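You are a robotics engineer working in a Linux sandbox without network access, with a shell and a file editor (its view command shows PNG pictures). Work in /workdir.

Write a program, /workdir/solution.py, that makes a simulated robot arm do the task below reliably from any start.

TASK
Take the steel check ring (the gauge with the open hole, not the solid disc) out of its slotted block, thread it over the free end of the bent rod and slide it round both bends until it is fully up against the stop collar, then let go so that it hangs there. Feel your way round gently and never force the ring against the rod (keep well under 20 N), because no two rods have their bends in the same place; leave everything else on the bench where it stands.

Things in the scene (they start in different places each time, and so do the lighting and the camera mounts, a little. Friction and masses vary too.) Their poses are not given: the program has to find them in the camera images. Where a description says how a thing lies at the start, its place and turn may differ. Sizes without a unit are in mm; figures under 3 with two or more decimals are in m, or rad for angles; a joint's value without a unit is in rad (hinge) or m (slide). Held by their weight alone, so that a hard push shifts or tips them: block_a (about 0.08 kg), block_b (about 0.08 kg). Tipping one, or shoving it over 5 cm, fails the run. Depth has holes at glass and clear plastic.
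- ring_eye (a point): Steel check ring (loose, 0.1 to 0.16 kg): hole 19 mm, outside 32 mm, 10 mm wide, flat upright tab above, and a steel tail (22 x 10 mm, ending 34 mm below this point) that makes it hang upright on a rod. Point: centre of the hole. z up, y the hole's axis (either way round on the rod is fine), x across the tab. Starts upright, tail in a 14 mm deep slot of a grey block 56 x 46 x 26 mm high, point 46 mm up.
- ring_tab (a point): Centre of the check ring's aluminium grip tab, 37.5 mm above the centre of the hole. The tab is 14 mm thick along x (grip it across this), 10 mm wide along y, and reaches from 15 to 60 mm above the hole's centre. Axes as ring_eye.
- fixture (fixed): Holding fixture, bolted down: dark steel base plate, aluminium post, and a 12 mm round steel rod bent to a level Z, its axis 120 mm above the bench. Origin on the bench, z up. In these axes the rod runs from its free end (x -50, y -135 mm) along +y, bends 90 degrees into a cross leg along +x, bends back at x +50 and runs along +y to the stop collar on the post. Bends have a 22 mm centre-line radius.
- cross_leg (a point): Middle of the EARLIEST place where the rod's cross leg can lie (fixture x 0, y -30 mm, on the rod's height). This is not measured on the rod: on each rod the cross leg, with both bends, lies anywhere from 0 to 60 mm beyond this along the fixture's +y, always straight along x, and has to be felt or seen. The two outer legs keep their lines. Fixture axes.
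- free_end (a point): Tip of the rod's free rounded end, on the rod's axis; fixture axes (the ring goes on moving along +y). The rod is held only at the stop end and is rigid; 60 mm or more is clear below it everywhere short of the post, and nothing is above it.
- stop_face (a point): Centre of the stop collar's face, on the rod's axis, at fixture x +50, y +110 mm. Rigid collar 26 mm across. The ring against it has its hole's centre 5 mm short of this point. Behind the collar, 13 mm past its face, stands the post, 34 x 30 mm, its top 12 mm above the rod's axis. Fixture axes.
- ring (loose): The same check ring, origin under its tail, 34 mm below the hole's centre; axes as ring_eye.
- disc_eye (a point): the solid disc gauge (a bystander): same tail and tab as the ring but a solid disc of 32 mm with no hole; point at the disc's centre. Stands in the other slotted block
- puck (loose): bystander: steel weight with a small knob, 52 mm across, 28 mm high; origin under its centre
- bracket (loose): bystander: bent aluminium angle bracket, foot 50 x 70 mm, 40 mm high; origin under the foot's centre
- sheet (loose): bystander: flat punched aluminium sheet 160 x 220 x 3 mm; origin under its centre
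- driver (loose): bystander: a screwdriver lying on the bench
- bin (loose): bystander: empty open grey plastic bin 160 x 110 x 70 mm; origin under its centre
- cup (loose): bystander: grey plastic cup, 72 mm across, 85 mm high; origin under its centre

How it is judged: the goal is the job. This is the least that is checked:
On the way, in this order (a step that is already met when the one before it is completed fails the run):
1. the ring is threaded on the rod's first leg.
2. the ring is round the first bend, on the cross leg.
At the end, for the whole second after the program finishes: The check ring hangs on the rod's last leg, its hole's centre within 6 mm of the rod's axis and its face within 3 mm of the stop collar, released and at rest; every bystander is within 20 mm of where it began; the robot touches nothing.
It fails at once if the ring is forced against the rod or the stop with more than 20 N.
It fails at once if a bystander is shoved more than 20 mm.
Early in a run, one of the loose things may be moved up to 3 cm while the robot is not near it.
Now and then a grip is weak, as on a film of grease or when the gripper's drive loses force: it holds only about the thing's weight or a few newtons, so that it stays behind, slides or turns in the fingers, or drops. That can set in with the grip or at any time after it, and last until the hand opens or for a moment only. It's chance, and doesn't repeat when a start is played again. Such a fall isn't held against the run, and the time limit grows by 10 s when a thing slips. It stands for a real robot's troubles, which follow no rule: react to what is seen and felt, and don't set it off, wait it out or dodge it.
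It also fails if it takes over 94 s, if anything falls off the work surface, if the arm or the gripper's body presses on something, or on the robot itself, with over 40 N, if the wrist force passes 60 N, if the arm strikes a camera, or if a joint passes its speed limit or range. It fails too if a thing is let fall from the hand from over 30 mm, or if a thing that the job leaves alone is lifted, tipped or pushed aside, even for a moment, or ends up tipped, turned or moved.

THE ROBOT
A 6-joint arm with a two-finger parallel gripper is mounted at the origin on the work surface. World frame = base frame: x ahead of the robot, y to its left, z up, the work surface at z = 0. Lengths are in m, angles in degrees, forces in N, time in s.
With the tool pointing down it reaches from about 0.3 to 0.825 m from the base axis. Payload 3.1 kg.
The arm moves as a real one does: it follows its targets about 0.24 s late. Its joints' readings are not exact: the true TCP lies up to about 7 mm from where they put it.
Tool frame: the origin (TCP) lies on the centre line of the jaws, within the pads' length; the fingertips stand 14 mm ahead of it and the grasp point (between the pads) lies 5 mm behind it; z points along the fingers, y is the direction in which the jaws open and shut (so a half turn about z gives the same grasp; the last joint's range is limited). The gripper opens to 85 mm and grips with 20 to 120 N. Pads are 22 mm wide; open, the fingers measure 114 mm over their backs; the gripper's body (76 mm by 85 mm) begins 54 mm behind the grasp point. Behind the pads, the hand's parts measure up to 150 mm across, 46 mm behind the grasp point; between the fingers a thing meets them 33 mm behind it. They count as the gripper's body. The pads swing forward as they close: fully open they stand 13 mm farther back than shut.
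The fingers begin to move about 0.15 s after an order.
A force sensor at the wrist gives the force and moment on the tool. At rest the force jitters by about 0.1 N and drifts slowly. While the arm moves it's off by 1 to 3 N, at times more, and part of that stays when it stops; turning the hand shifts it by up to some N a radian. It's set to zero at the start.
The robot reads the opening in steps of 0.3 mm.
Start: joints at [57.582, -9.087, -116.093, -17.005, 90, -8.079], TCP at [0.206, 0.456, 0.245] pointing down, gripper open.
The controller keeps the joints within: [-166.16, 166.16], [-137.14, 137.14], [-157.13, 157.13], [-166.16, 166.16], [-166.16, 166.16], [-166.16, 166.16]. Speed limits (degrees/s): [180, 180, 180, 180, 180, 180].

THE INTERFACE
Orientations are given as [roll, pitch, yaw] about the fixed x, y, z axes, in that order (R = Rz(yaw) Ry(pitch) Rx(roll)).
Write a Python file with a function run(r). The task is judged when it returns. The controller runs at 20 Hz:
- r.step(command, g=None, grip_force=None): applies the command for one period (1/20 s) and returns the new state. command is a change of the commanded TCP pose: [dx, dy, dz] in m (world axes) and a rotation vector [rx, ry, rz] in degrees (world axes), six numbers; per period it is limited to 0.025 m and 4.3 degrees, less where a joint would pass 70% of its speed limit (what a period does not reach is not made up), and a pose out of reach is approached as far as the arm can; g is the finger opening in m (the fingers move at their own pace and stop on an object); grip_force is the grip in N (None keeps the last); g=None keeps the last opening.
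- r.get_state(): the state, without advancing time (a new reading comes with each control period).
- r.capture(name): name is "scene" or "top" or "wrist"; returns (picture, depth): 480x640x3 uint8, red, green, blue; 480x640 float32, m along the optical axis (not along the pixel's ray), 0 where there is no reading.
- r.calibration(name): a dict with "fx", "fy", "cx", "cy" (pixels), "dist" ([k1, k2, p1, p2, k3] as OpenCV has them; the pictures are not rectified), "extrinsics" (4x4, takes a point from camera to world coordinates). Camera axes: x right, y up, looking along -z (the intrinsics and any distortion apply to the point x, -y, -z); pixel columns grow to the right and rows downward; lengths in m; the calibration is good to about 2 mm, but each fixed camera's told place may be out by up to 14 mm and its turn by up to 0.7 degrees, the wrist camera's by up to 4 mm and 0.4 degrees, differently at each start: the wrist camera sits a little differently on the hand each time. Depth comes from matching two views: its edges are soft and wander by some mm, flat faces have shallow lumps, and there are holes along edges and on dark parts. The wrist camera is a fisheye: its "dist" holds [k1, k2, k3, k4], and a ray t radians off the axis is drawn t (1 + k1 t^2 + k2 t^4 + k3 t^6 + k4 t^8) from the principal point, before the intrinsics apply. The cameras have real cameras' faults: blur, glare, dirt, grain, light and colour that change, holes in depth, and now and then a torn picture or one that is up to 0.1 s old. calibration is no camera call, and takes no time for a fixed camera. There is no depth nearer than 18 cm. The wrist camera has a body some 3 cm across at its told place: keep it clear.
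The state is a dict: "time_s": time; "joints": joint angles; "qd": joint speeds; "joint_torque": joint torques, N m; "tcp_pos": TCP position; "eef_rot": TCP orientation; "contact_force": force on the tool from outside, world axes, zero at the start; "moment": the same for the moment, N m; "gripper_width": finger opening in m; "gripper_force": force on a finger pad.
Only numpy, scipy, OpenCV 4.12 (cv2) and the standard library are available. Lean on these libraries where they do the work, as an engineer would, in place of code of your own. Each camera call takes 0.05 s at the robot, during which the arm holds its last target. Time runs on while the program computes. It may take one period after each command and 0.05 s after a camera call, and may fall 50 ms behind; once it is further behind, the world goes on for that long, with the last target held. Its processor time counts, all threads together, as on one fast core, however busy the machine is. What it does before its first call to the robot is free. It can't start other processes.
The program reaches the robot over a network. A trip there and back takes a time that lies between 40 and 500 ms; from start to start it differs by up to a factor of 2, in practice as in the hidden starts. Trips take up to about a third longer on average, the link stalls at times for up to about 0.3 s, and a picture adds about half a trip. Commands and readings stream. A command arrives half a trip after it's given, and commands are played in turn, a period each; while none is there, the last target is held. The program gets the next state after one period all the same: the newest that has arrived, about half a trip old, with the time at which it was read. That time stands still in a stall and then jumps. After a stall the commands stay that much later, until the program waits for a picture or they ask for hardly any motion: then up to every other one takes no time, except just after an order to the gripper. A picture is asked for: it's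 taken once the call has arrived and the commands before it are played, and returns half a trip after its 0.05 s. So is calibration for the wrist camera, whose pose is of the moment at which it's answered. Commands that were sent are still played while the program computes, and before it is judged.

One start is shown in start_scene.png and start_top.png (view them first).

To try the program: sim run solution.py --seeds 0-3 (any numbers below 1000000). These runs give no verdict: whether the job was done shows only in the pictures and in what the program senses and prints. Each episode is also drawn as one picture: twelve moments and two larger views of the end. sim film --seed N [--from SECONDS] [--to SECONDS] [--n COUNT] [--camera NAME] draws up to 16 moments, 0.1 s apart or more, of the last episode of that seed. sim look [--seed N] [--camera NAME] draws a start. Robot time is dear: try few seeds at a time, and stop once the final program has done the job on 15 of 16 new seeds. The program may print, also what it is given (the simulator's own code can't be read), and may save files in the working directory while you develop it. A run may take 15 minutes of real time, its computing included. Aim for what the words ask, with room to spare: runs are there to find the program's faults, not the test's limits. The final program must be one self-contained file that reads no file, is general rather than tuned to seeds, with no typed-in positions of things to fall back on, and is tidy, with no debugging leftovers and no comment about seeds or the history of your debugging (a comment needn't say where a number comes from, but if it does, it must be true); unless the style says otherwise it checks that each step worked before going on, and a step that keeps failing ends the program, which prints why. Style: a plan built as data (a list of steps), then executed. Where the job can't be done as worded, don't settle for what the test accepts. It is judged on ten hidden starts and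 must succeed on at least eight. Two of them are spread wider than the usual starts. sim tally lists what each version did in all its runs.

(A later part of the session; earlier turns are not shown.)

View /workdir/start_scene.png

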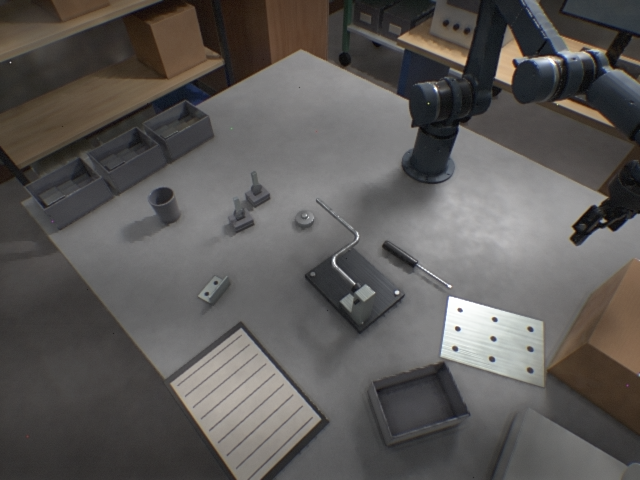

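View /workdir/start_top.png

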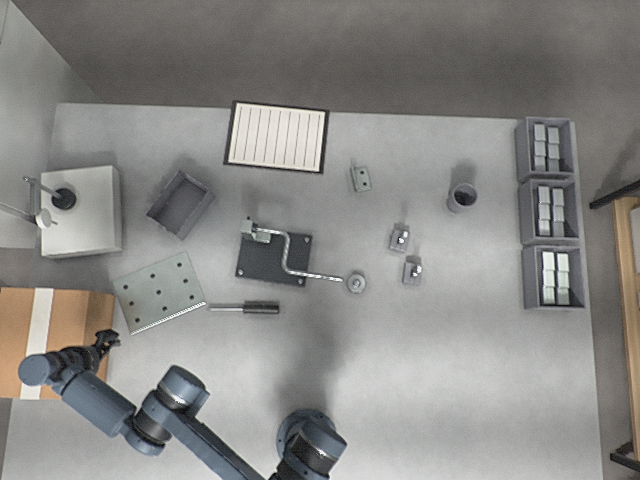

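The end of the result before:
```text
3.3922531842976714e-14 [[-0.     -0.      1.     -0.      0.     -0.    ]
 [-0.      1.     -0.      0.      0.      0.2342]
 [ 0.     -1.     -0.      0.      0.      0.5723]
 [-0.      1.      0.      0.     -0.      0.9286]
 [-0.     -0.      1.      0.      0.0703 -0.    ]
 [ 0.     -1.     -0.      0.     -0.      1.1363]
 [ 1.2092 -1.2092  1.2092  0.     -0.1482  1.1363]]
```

```bash
cd /workdir; cat > plot.py <<'E'
import cv2,numpy as np
COL=[(0,0,255),(0,160,0),(255,0,0),(0,160,200),(200,0,200),(0,0,0)]
def plot(panels,fn='m.png',W=1700,H=230):
    out=[]
    for name,t,Y in panels:
        Y=np.asarray(Y,float).reshape(len(t),-1);t=np.asarray(t);im=np.full((H,W,3),255,np.uint8);lo,hi=np.nanmin(Y),np.nanmax(Y);hi+=1e-9
        X=lambda v:60+(v-t[0])/(t[-1]-t[0])*(W-70);Z=lambda v:H-15-(v-lo)/(hi-lo)*(H-25)
        for v in np.linspace(lo,hi,5):cv2.line(im,(60,int(Z(v))),(W,int(Z(v))),(225,)*3);cv2.putText(im,'%.2f'%v,(0,int(Z(v))+4),0,.42,(0,0,0))
        if lo<0<hi:cv2.line(im,(60,int(Z(0))),(W,int(Z(0))),(150,)*3)
        for v in np.arange(np.ceil(t[0]),t[-1],max(1,int((t[-1]-t[0])/30))):cv2.line(im,(int(X(v)),0),(int(X(v)),H),(235,)*3);cv2.putText(im,'%d'%v,(int(X(v)),H-2),0,.4,(0,0,0))
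        for k in range(Y.shape[1]):cv2.polylines(im,[np.c_[X(t),Z(Y[:,k])].astype(np.int32)],False,COL[k%6],1,cv2.LINE_AA)
        cv2.putText(im,name,(70,18),0,.55,(0,0,0));out.append(im)
    cv2.imwrite(fn,np.vstack(out))
E
cat > v3.py <<'E'
from kin import *
from plot import plot
x=np.load('kin.npy')
def ik(T,q):
    def res(q):
        Rm,p=fk(x,q[None]);return np.r_[p[0]-T[:3,3],.3*Rot.from_matrix(Rm[0]@T[:3,:3].T).as_rotvec()]
    return least_squares(res,q,method='lm').x
if __name__=='__main__':
  log=pickle.load(open('d/b_546.pkl','rb'))[1]
  q0=np.radians([57.582,-9.087,-116.093,-17.005,90,-8.079]);R0,p0=fk(x,q0[None]);print(p0,Rot.from_matrix(R0).as_euler('xyz',degrees=True))
  T0=log[0][0];C=pose(R0[0],p0[0]);q=q0;qc=[];prev=T0
  for T,s in log:
    C=pose(T[:3,:3]@prev[:3,:3].T@C[:3,:3],C[:3,3]+T[:3,3]-prev[:3,3]);prev=T;q=ik(C,q);qc.append(np.degrees(q))
  qc=np.array(qc);qm=np.array([s['joints'] for T,s in log]);t=np.arange(len(log))*.05
  qd=np.array([np.interp(t-.3,t,c) for c in qc.T]).T
  plot([(f'J{j+1} cmd/meas',t,np.c_[qc[:,j],qm[:,j]]) for j in(1,2,3)]+[('err vs delayed J2 J3 J4',t,(qm-qd)[:,1:4]),('J1 J5 J6',t,(qm-qd)[:,[0,4,5]])],H=300)
  np.set_printoptions(precision=3)
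  for i in range(60,130,2):print(i,qc[i],qm[i]-qc[i])
E
python3 v3.py
```

View /workdir/m.png

```text
[[0.206  0.4556 0.2453]] [[-179.9999    0.001    65.661 ]]
60 [  -8.602   -0.464 -111.819  -21.691   90.744  -81.252] [ 0.033 -0.057 -0.065  0.014 -0.042  0.032]
62 [  -8.602   -0.464 -111.819  -21.691   90.744  -81.252] [ 0.008  0.002 -0.005  0.006 -0.025 -0.014]
64 [  -8.602   -0.464 -111.819  -21.691   90.744  -81.252] [-0.007  0.026  0.022  0.003 -0.018 -0.032]
66 [  -8.602   -0.459 -111.829  -21.708   90.743  -81.113] [-0.036  0.048  0.059  0.015 -0.002 -0.185]
68 [  -8.599   -0.423 -111.908  -21.837   90.737  -80.006] [-0.041  0.012  0.138  0.143  0.007 -1.292]
70 [  -8.594   -0.352 -112.064  -22.093   90.723  -77.818] [-0.048 -0.054  0.295  0.383  0.02  -3.481]
72 [  -8.584   -0.244 -112.291  -22.467   90.7    -74.603] [-0.056 -0.144  0.522  0.693  0.043 -6.162]
74 [  -8.571   -0.101 -112.58   -22.949   90.668  -70.439] [-0.069 -0.245  0.811  1.023  0.076 -8.975]
76 [  -8.554    0.079 -112.92   -23.525   90.624  -65.428] [ -0.087  -0.358   1.152   1.37    0.119 -12.014]
78 [  -8.531    0.292 -113.299  -24.177   90.569  -59.693] [ -0.112  -0.476   1.511   1.656   0.174 -14.708]
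80 [  -8.503    0.539 -113.703  -24.887   90.501  -53.373] [ -0.138  -0.567   1.645   1.879   0.243 -16.71 ]
82 [  -8.471    0.814 -114.119  -25.632   90.421  -46.626] [ -0.17   -0.682   1.766   2.118   0.322 -19.05 ]
84 [  -8.435    1.113 -114.533  -26.392   90.333  -39.616] [ -0.206  -0.755   1.786   2.199   0.41  -20.076]
86 [  -8.397    1.43  -114.933  -27.145   90.238  -32.517] [ -0.245  -0.852   1.83    2.325   0.506 -21.576]
88 [  -8.357    1.757 -115.31   -27.871   90.141  -25.503] [ -0.284  -0.912   1.805   2.332   0.506 -22.061]
90 [  -8.319    2.084 -115.654  -28.553   90.045  -18.75 ] [ -0.322  -0.922   1.713   2.217   0.509 -21.433]
92 [  -8.282    2.401 -115.96   -29.177   89.955  -12.422] [ -0.359  -0.955   1.66    2.168   0.516 -21.413]
94 [  -8.249    2.697 -116.226  -29.73    89.874   -6.677] [ -0.392  -0.959   1.584   2.066   0.512 -20.859]
96 [  -8.221    2.963 -116.447  -30.203   89.804   -1.656] [ -0.421  -0.852   1.405   1.752   0.475 -18.138]
98 [  -8.197    3.188 -116.625  -30.589   89.747    2.518] [ -0.444  -0.793   1.301   1.573   0.451 -16.601]
100 [  -8.18     3.364 -116.757  -30.882   89.703    5.741] [ -0.429  -0.655   1.144   1.269   0.41  -13.675]
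102 [  -8.168    3.486 -116.845  -31.08    89.674    7.934] [ -0.41   -0.537   1.026   1.033   0.374 -11.297]
104 [  -8.162    3.548 -116.889  -31.179   89.66     9.045] [-0.388 -0.358  0.872  0.709  0.326 -7.887]
106 [  -8.161    3.555 -116.895  -31.192   89.658    9.184] [-0.372 -0.205  0.751  0.446  0.287 -5.041]
108 [  -8.161    3.555 -116.895  -31.192   89.658    9.184] [-0.358 -0.07   0.648  0.222  0.254 -2.591]
110 [  -8.161    3.555 -116.895  -31.192   89.658    9.184] [-0.308 -0.008  0.497  0.098  0.169 -1.28 ]
112 [  -8.161    3.555 -116.895  -31.192   89.658    9.184] [-0.219  0.03   0.316  0.052  0.108 -0.62 ]
114 [  -8.161    3.555 -116.895  -31.192   89.658    9.184] [-0.142  0.042  0.207  0.021  0.069 -0.307]
116 [  -8.161    3.555 -116.895  -31.192   89.658    9.184] [-0.09   0.047  0.142  0.006  0.045 -0.165]
118 [  -8.161    3.555 -116.895  -31.192   89.658    9.184] [-0.06   0.049  0.103  0.001  0.029 -0.1  ]
120 [  -8.184    3.534 -116.921  -31.198   89.66     9.023] [-0.014  0.073  0.088  0.003  0.005  0.109]
122 [  -8.361    3.365 -117.129  -31.244   89.677    7.742] [ 0.164  0.242  0.291  0.05  -0.014  1.393]
124 [  -8.713    3.033 -117.536  -31.333   89.71     5.207] [ 0.515  0.572  0.671  0.137 -0.048  3.928]
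126 [  -9.236    2.549 -118.124  -31.454   89.761    1.48 ] [ 1.037  1.058  1.141  0.259 -0.098  6.893]
128 [  -9.921    1.929 -118.869  -31.596   89.827   -3.356] [ 1.677  1.666  1.675  0.31  -0.162 10.368]
```

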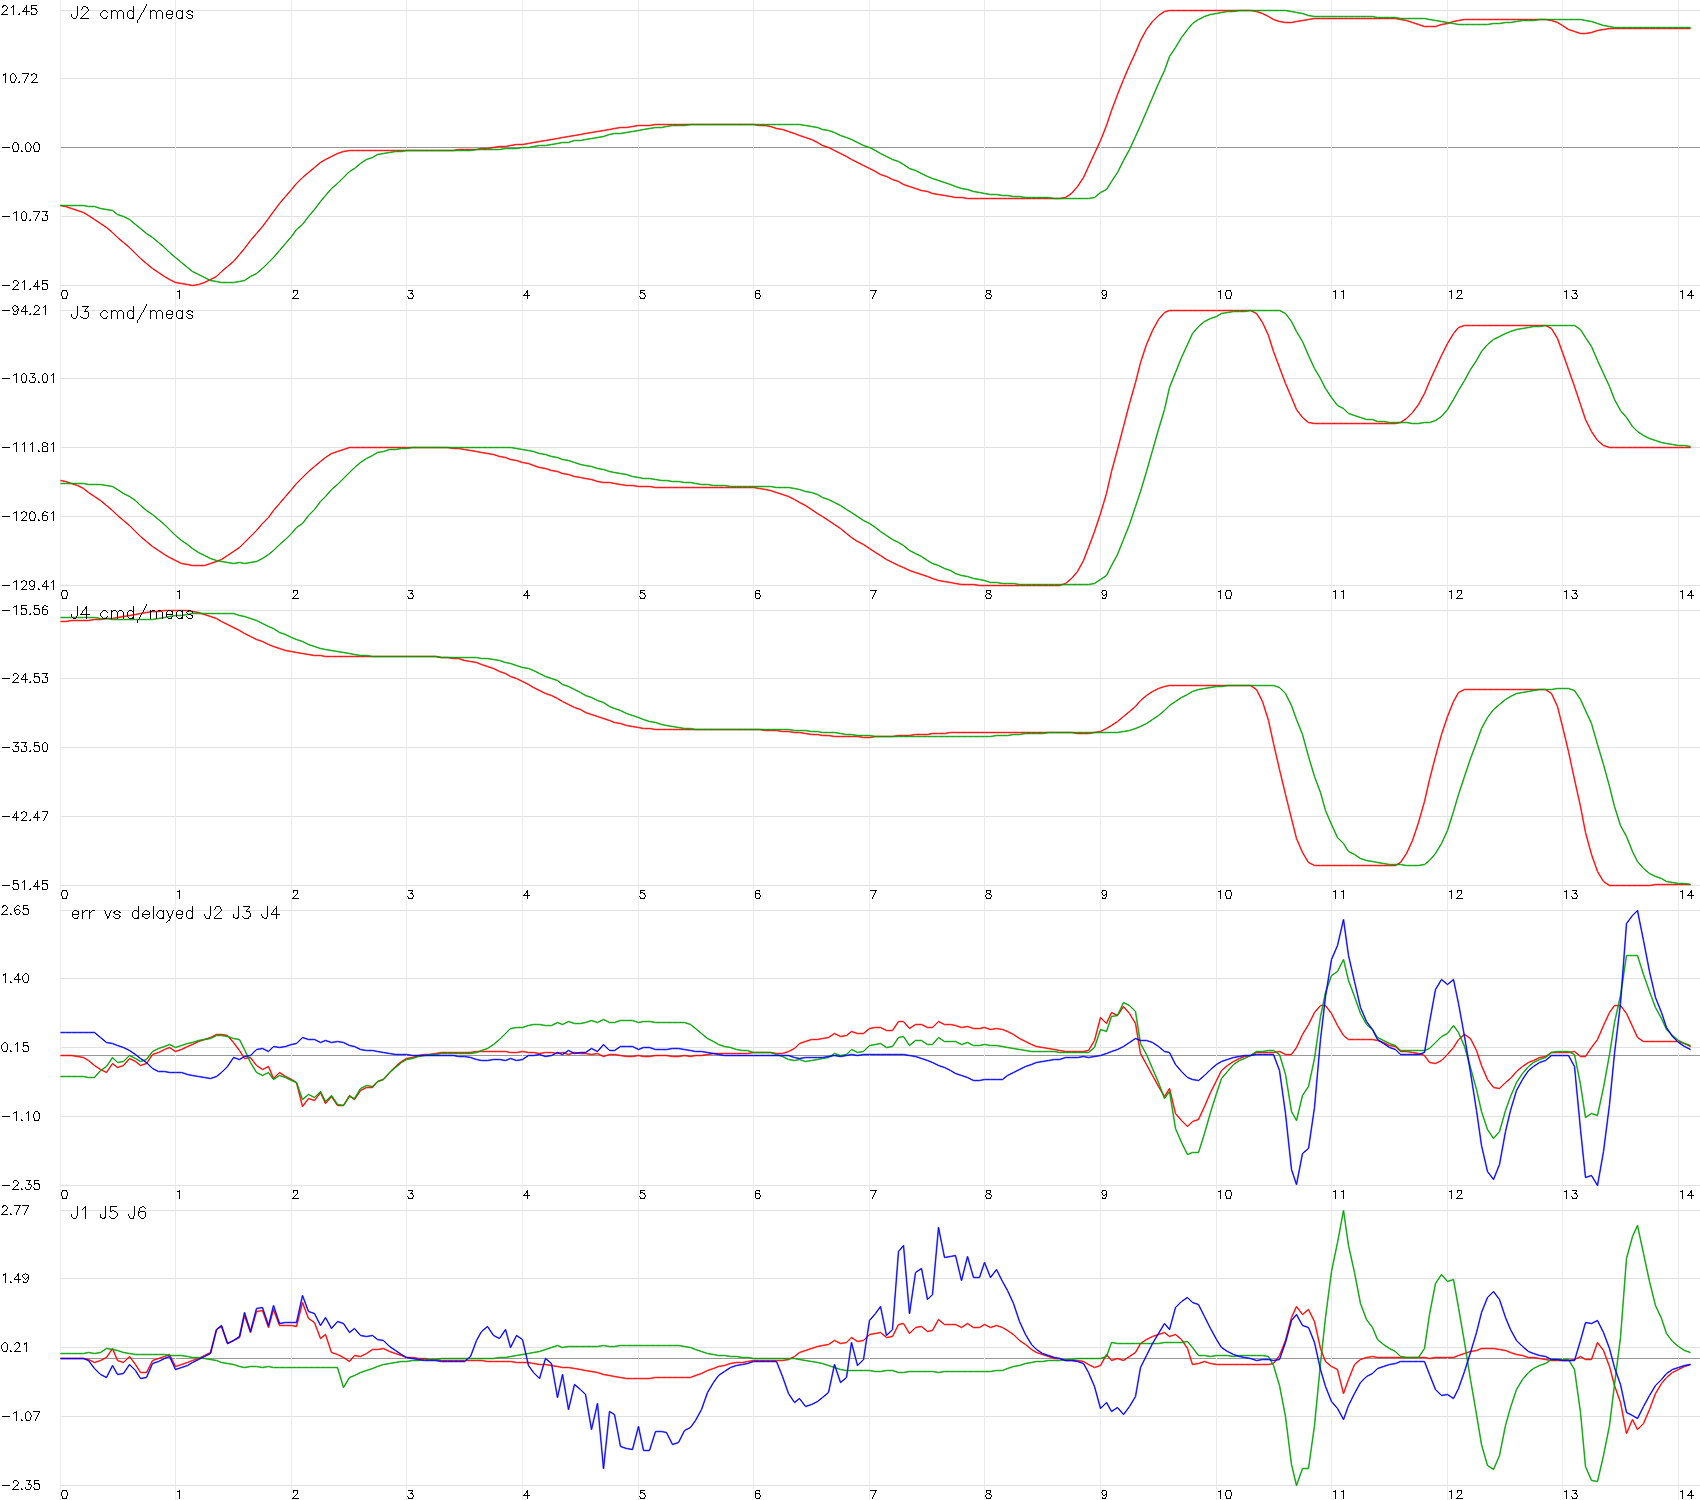

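```bash
cd /workdir; cat > p2b.py <<'E'
import pickle
DOWN=np.diag([1.,-1,-1])
def tcp(s): return pose(Rot.from_euler('xyz',s['eef_rot'],degrees=True).as_matrix(),s['tcp_pos'])
def run(r):
    np.set_printoptions(precision=4,suppress=True)
    s=r.get_state();cmd=pose(rotz(np.radians(65.661))@DOWN,[.206,.4556,.2453]);log=[];shots=[];G=[None]
    (im,dep),c=r.capture('top'),r.calibration('top');P=cloud(dep,c);f=find_rod(P)[1];g=find_gauges(P)
    def step(T):
        nonlocal cmd,s
        s=r.step(np.r_[T[:3,3]-cmd[:3,3],Rot.from_matrix(T[:3,:3]@cmd[:3,:3].T).as_rotvec(degrees=True)],G[0],30);cmd=T;log.append((T,s))
    def move(T,wait=14,v=None):
        A=cmd;rv=Rot.from_matrix(T[:3,:3]@A[:3,:3].T).as_rotvec()
        n=int(max(np.linalg.norm(T[:3,3]-A[:3,3])/(v*.05 if v else .011),np.degrees(np.linalg.norm(rv))/2.2,8))
        for i in range(1,n+1):
            u=i/n if v else (1-np.cos(np.pi*i/n))/2;step(pose(Rot.from_rotvec(rv*u).as_matrix()@A[:3,:3],A[:3,3]+(T[:3,3]-A[:3,3])*u))
        for i in range(wait):step(T)
    def shot(name):
        a=r.capture('wrist');c=r.calibration('wrist');st=r.get_state();shots.append((name,a,c,st,cmd));print(name,len(log),st['time_s'],st['tcp_pos']-cmd[:3,3])
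    F=pose(rotz(f[2]),[f[0],f[1],0])
    def at(F,p,yaw,tilt=0): return F@pose(rotz(np.radians(yaw))@DOWN@Rot.from_euler('y',tilt,degrees=True).as_matrix(),p)
    for i in range(20):step(cmd)
    c0=np.array([0,-.05,.2])
    move(at(F,c0,90),20);shot('c')
    for d,v in(([0,.03,0],.015),([0,-.03,0],.03),([.02,0,0],.007),([-.02,0,0],.015),([0,0,.02],.015),([0,0,-.02],.015)):
        move(at(F,c0+d,90),0,v);move(at(F,c0,90),20,v);shot('c')
    G[0]=0.
    fr=find_rod(cloud(shots[0][1][1],shots[0][2],True))[1];F=pose(rotz(fr[2]),[fr[0],fr[1],0]);print(fr)
    for p,d in(([-.05,-.11,.148],[0,0,-1]),([-.085,-.11,.125],[1,0,0])):
        move(at(F,[p[0],p[1],.17],90),0);move(at(F,p,90),20);shot('t');p=np.array(p);f0=s['contact_force'];print(len(log))
        for i in range(200):
            p=p+np.array(d)*.00015;step(at(F,p,90))
            if np.linalg.norm(s['contact_force']-f0)>7:break
        print('hit',len(log))
        for i in range(30):step(cmd)
        move(at(F,p-np.array(d)*.012,90),10,.01)
    pickle.dump((shots,log,f,g),open('d/c_%d.pkl'%int(f[0]*1000),'wb'))
E
cat lib0.py p2b.py > p2.py; sim run p2.py --seeds 4; ls d/c*
cat > v4.py <<'E'
from v3 import *
import glob
shots,log,f,g=pickle.load(open(glob.glob('d/c_*')[0],'rb'))
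q=np.radians([57.582,-9.087,-116.093,-17.005,90,-8.079]);qc=[]
for T,s in log: q=ik(T,q);qc.append(np.degrees(q))
qc=np.array(qc);qm=np.array([s['joints'] for T,s in log]);t=np.arange(len(log))*.05;tq=np.array([s['joint_torque'] for T,s in log])
Fo=np.array([s['contact_force'] for T,s in log]);M=np.array([s['moment'] for T,s in log]);pm=np.array([s['tcp_pos'] for T,s in log]);pc=np.array([T[:3,3] for T,s in log])
pickle.dump((t,qc,qm,tq,Fo,M,pm,pc),open('d/id.pkl','wb'))
print(qm[:22:3])
a=slice(85,None);qd=np.array([np.interp(t-.3,t,c) for c in qc.T]).T
plot([(f'J{j+1} cmd/meas',t[a],np.c_[qc[a,j],qm[a,j]]) for j in(0,1,2,3)]+[('err J1..5',t[a],np.clip((qm-qd)[a,:5],-1,1)),('tq1',t[a],tq[a,0]),('F',t[a],Fo[a]),('M',t[a],M[a])],H=230)
E
python3 v4.py
```

View /workdir/m.png

```text
seed 4: ran (67.39 s, 0.17 s of it while the program computed)
  peaks (forces smoothed over 0.04 s; joint_speed as a share of its limit): {'wrist_N': 2.73, 'joint_speed': 0.33}
  printed:
    c 93 5.0833 [ 0. -0. -0.]
    c 193 10.275 [ 0. -0.  0.]
    c 253 13.475 [ 0.  0. -0.]
    c 387 20.3833 [ 0.0002 -0.0001  0.0001]
    c 459 24.2 [0.0001 0.0003 0.    ]
    c 531 28.0 [ 0.0001 -0.0001  0.    ]
    c 603 31.8083 [ 0.      0.0002 -0.    ]
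    [ 0.5381  0.0149 -3.3667  0.0561]
    t 712 37.6833 [-0.1741  0.3894  0.0002]
    712
    hit 912
    t 1011 52.825 [-0.1833  0.3981  0.0002]
    1011
    hit 1211
seed 4 drawn, picture: /workdir/pics/film_15_4.png
1 run
d/c_534.pkl
[[  57.5884   -9.0864 -116.4765  -16.5834   90.1063   -8.0796]
 [  57.588    -9.0864 -116.4769  -16.5831   90.1069   -8.0779]
 [  57.589    -9.087  -116.4764  -16.5836   90.106    -8.079 ]
 [  57.5878   -9.0877 -116.4774  -16.584    90.1058   -8.0788]
 [  57.589    -9.087  -116.476   -16.5832   90.1056   -8.0786]
 [  57.5897   -9.0878 -116.4762  -16.5832   90.1058   -8.079 ]
 [  57.5879   -9.0866 -116.4762  -16.5831   90.1062   -8.078 ]
 [  57.5874   -9.0869 -116.4761  -16.5839   90.1051   -8.0783]]
```

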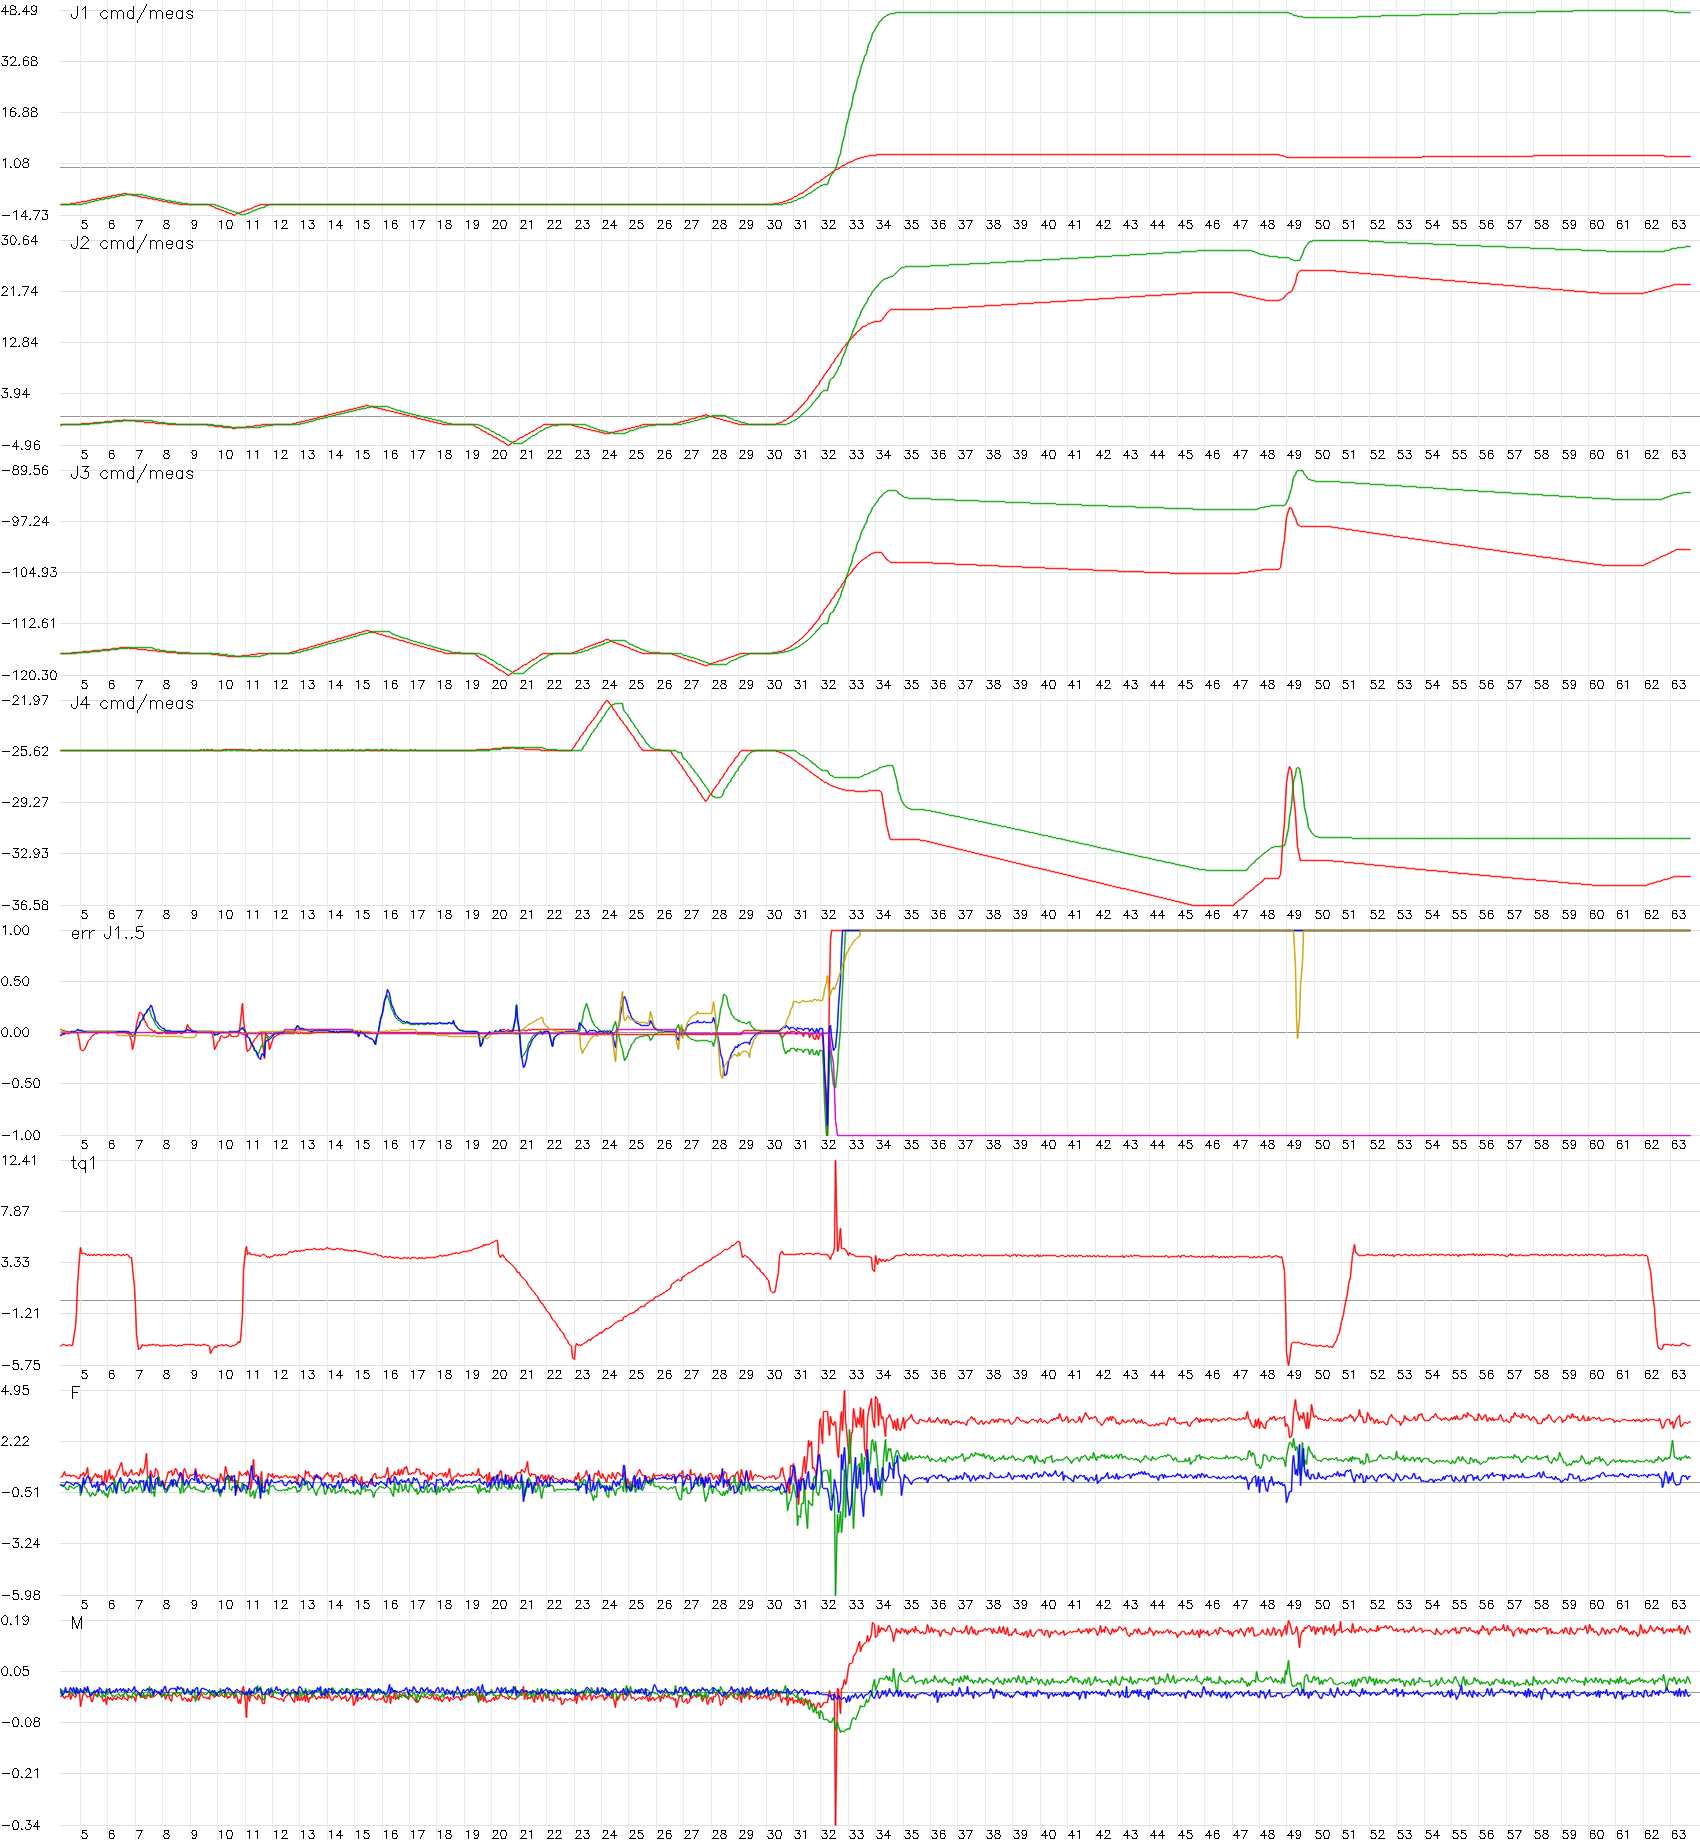

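```bash
cd /workdir; cat > v5.py <<'E'
import pickle,numpy as np
from plot import plot
t,qc,qm,tq,Fo,M,pm,pc=pickle.load(open('d/id.pkl','rb'))
def lag(X,d=.15,tau=.15):
    Y=np.array([np.interp(t-d,t,c) for c in X.T]).T;Z=Y.copy();a=1-np.exp(-.05/tau)
    for i in range(1,len(t)):Z[i]=Z[i-1]+a*(Y[i]-Z[i-1])
    return Z
a=slice(85,645);qd=lag(qc,.18,.14);pd=lag(pc,.18,.14)
plot([('pc',t[a],(pc[a]-pc[90])*1e3),('perr',t[a],(pm-pd)[a]*1e3)]+[(f'J{j+1} cmd/meas',t[a],np.c_[qc[a,j],qm[a,j]]) for j in(1,2,3)]+[('err J1..5',t[a],np.clip((qm-qd)[a,:5],-1,1)),('tq',t[a],tq[a,:4]-tq[a,:4].mean(0))],H=260)
E
python3 v5.py
```

View /workdir/m.png

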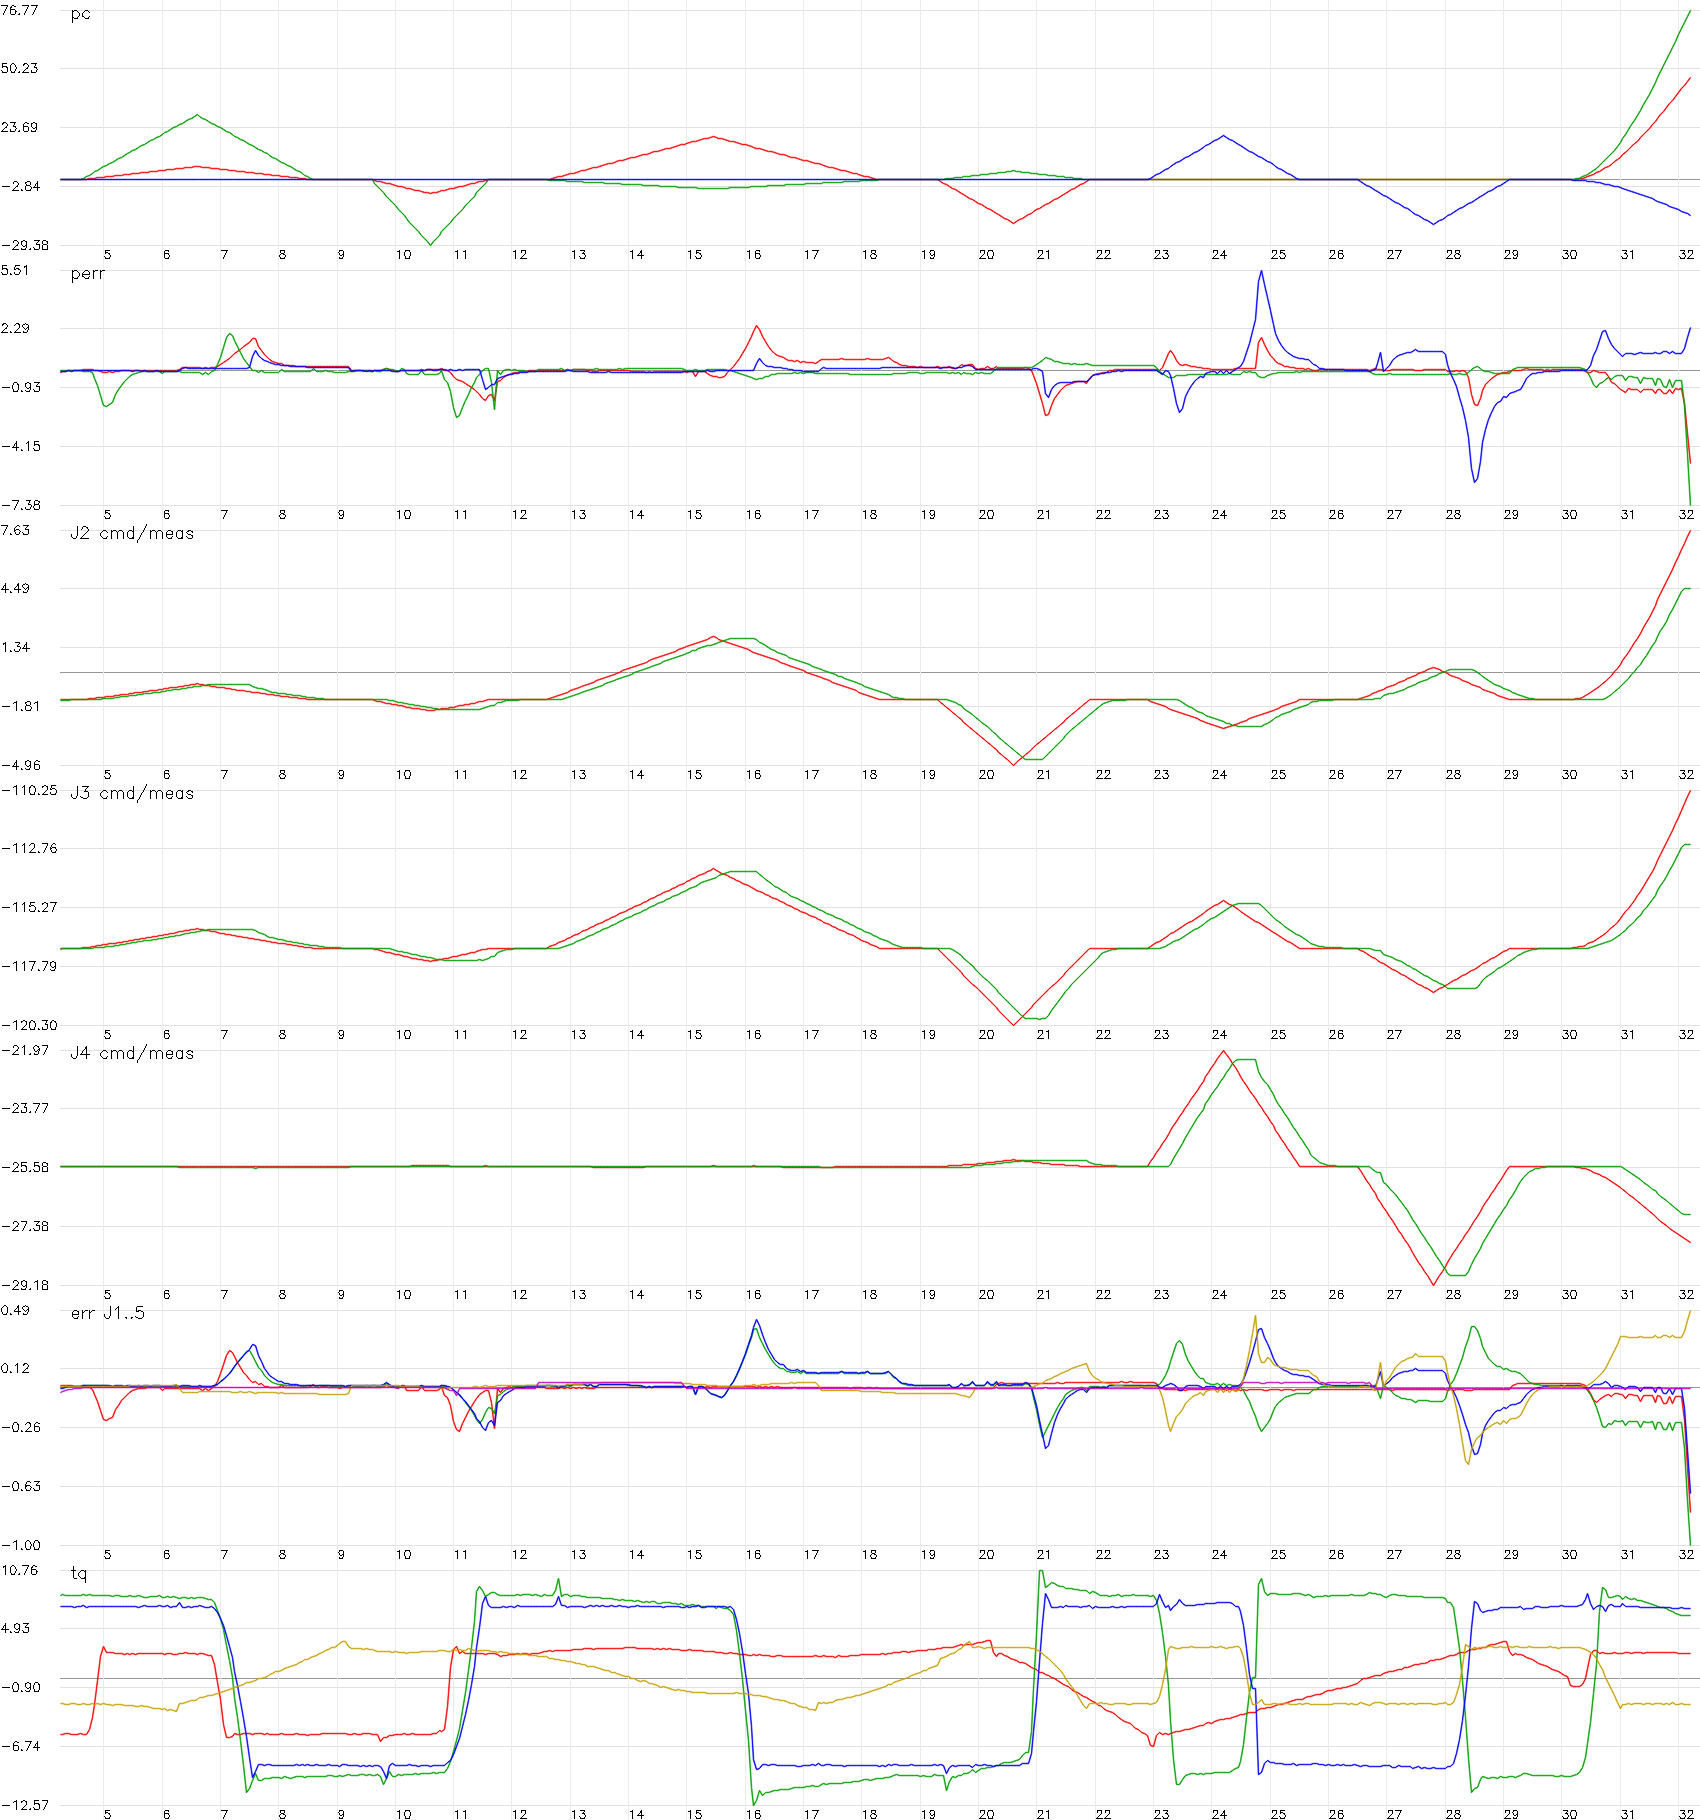

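```bash
cd /workdir; cat > v6.py <<'E'
from lib0 import *
import pickle,sys
np.set_printoptions(precision=2,suppress=True,linewidth=200)
def tcp(s): return pose(Rot.from_euler('xyz',s['eef_rot'],degrees=True).as_matrix(),s['tcp_pos'])
def rays(c):
    K=np.array([[c['fx'],0,c['cx']],[0,c['fy'],c['cy']],[0,0,1]])
    u,v=np.meshgrid(np.arange(640.),np.arange(480.))
    p=cv2.fisheye.undistortPoints(np.stack([u,v],-1).reshape(-1,1,2),K,np.array(c['dist'])).reshape(480,640,2)
    return np.stack([p[...,0],-p[...,1],-np.ones((480,640))],-1),K
def level(dep,c,p0):
    r,K=rays(c);E=c['extrinsics'].copy();P=(r*dep[...,None])@E[:3,:3].T+E[:3,3]
    m=(dep>0)&(abs(P[...,2])<.015)&(np.linalg.norm(P[...,:2]-E[:2,3],axis=-1)<.25)
    S=P[m];A=np.c_[S[:,:2]-p0[:2],np.ones(len(S))];kk=np.array([0,0,np.median(S[:,2])])
    for t in(.006,.003,.0015,.0015):
        mm=abs(A@kk-S[:,2])<t;kk=np.linalg.lstsq(A[mm],S[mm,2],rcond=None)[0]
    W=Rot.from_rotvec([-kk[1],kk[0],0]).as_matrix();E[:3,:3]=W@E[:3,:3];E[:3,3]=p0+W@(E[:3,3]-p0)-[0,0,kk[2]]
    return r@E[:3,:3].T,E,K,kk
def sd(xy,q):
    L=rod_line(q[3],.0005)@rotz(q[2])[:2,:2].T+q[:2];t=np.gradient(L,axis=0);t/=np.linalg.norm(t,axis=1)[:,None];i=cKDTree(L).query(xy)[1];d=xy-L[i]
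    return d[:,0]*t[i,1]-d[:,1]*t[i,0],i,L
for fn,q0 in(('c_534',[.534,.015,-.22,.005]),('b_546',[.533,.0066,-.2956,.043]),('b_540',[.5245,.019,-.263,.03])):
  shots=pickle.load(open(f'd/{fn}.pkl','rb'))[0]
  for n,(im,dep),c,st,cmd in shots:
    if n not in('c','rod0','rod1'):continue
    r,E,K,kk=level(dep,c,st['tcp_pos']);o=E[:3,3];P=o+r*dep[...,None];H=(o+r*((.12-o[2])/r[...,2])[...,None])[...,:2]
    q=np.array(q0);m=(dep>0)&(P[...,2]>.1)&(P[...,2]<.14);out=[]
    for it in range(3):
        d,i,L=sd(H[m],q);loc=(H[m]-q[:2])@rotz(q[2])[:2,:2];k=(abs(d)<.012)&(loc[:,1]<.095)&(loc[:,1]>-.128)
        q=least_squares(lambda x:np.r_[sd(H[m][k],x)[0],.3*(x[3]-q0[3])],q,x_scale=[1,1,10,1],diff_step=1e-4).x
    R=rotz(q[2])[:2,:2];loc=(H[m]-q[:2])@R;tip=np.sort(loc[abs(loc[:,0]+.05)<.003,1])[1]
    print(fn,n,np.degrees(kk[:2]),round(kk[2]*1e3,2),'A',1e3*(R@[-.05,-.03+q[3]]+q[:2]),'B',1e3*(R@[.05,-.03+q[3]]+q[:2]),'yaw',np.degrees(q[2]).round(2),'tip',round((tip+.03-q[3])*1e3,1),'top',(np.median(P[m][k&(abs(d)<.002),2])*1e3).round(2),'res',[round(1e3*d[k&(abs(loc[:,0]-x)<.01)].mean(),2) for x in(-.05,0,.05)],'w',round(d[k].std()*3464,1))
    # colour edges
    g=cv2.GaussianBlur(im.astype(np.float32).mean(2),(0,0),.6);Ei=np.linalg.inv(E);res=[]
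    for a,b in(([-.05,-.125],[-.05,-.055+q[3]]),([-.025,-.03+q[3]],[.025,-.03+q[3]]),([.05,-.005+q[3]],[.05,.095])):
        a,b=R@a+q[:2],R@b+q[:2];C=np.c_[np.linspace(a,b,40),np.full(40,.12)];t=np.r_[b-a,0];nn=np.cross(C-o,t);nn/=np.linalg.norm(nn,axis=1)[:,None];nn*=np.sign(nn[:,:2]@[t[1],-t[0]])[:,None];s=np.arange(-10,10.01,.1)*1e-3
        X=(C[:,None]+nn[:,None]*s[:,None])@Ei[:3,:3].T+Ei[:3,3];uv=cv2.fisheye.distortPoints(np.stack([X[...,0]/-X[...,2],X[...,1]/X[...,2]],-1).reshape(-1,1,2),K,c['dist']).reshape(40,-1,2).astype(np.float32)
        pr=cv2.remap(g,uv[...,0],uv[...,1],cv2.INTER_CUBIC);gr=ndimage.gaussian_filter1d(abs(np.gradient(pr,axis=1)).mean(0),2);res.append([round(s[20+np.argmax(gr[20:60])]*1e3,1),round(s[140+np.argmax(gr[140:180])]*1e3,1)])
    print('     rgb',np.array(res).mean(1),np.diff(res).ravel())
E
python3 v6.py | sed 's/np.float64//g'
```

```text
c_534 c [-0.5  -0.25] -6.38 A [484.44   0.79] B [582.55 -18.54] yaw -11.15 tip -119.0 top 125.8 res [(-0.12), (-0.21), (0.09)] w 11.4
     rgb [ 0.35  0.   -0.15] [10.7 11.8 11.7]
c_534 c [-0.5  -0.26] -6.39 A [484.26   0.78] B [582.35 -18.65] yaw -11.2 tip -119.0 top 125.84 res [(-0.12), (-0.15), (0.1)] w 11.4
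     rgb [ 0.6  -0.1  -0.05] [10.8 11.6 11.7]
c_534 c [-0.51 -0.25] -6.38 A [484.38   0.68] B [582.5  -18.61] yaw -11.12 tip -119.9 top 125.84 res [(-0.06), (-0.01), (0.05)] w 11.3
     rgb [ 0.4  -0.1  -0.05] [10.8 11.6 11.7]
c_534 c [-0.5  -0.25] -6.39 A [484.29   0.83] B [582.38 -18.62] yaw -11.22 tip -119.2 top 125.82 res [(-0.08), (-0.18), (0.08)] w 11.3
     rgb [ 0.6  -0.05 -0.15] [10.8 11.7 11.7]
c_534 c [-0.5  -0.26] -6.38 A [484.42   0.86] B [582.5  -18.62] yaw -11.24 tip -120.1 top 125.83 res [(-0.13), (0.13), (0.09)] w 11.4
     rgb [ 0.55  0.   -0.2 ] [10.7 11.6 11.8]
c_534 c [-0.5  -0.26] -6.39 A [484.27   0.82] B [582.36 -18.59] yaw -11.19 tip -118.9 top 125.84 res [(-0.08), (-0.1), (0.07)] w 11.7
     rgb [ 0.55 -0.05 -0.05] [10.7 11.7 11.7]
c_534 c [-0.5  -0.25] -6.39 A [484.3    0.73] B [582.39 -18.69] yaw -11.2 tip -120.0 top 125.76 res [(-0.09), (0.04), (0.07)] w 11.3
     rgb [ 0.55 -0.1  -0.1 ] [10.7 11.6 11.8]
b_546 rod0 [-0.72 -0.15] -1.67 A [491.    33.91] B [587.05   6.07] yaw -16.16 tip -153.7 top 125.63 res [(-0.02), (-0.08), (0.05)] w 11.3
     rgb [ 0.1  -0.05 -1.  ] [11.4  8.1 10. ]
b_546 rod1 [-0.47  0.25] -1.74 A [487.49  37.13] B [583.59   9.5 ] yaw -16.04 tip -153.9 top 125.35 res [(-0.17), (0.26), (0.21)] w 12.5
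     rgb [ 0.45  0.6  -0.3 ] [ 9.5 10.2 11. ]
b_540 rod0 [-0.2 -0.2] -3.68 A [476.86  32.11] B [573.89   7.92] yaw -14.0 tip -141.1 top 125.65 res [(-0.11), (0.27), (0.09)] w 11.3
     rgb [ 0.05 -0.05  0.  ] [11.5  8.1 11.8]
b_540 rod1 [-0.53 -0.27] -3.87 A [473.17  36.74] B [570.16  12.41] yaw -14.08 tip -140.5 top 125.44 res [(-0.29), (-0.12), (0.26)] w 11.9
     rgb [ 0.    0.85 -0.1 ] [11.2 10.1 11.6]
```

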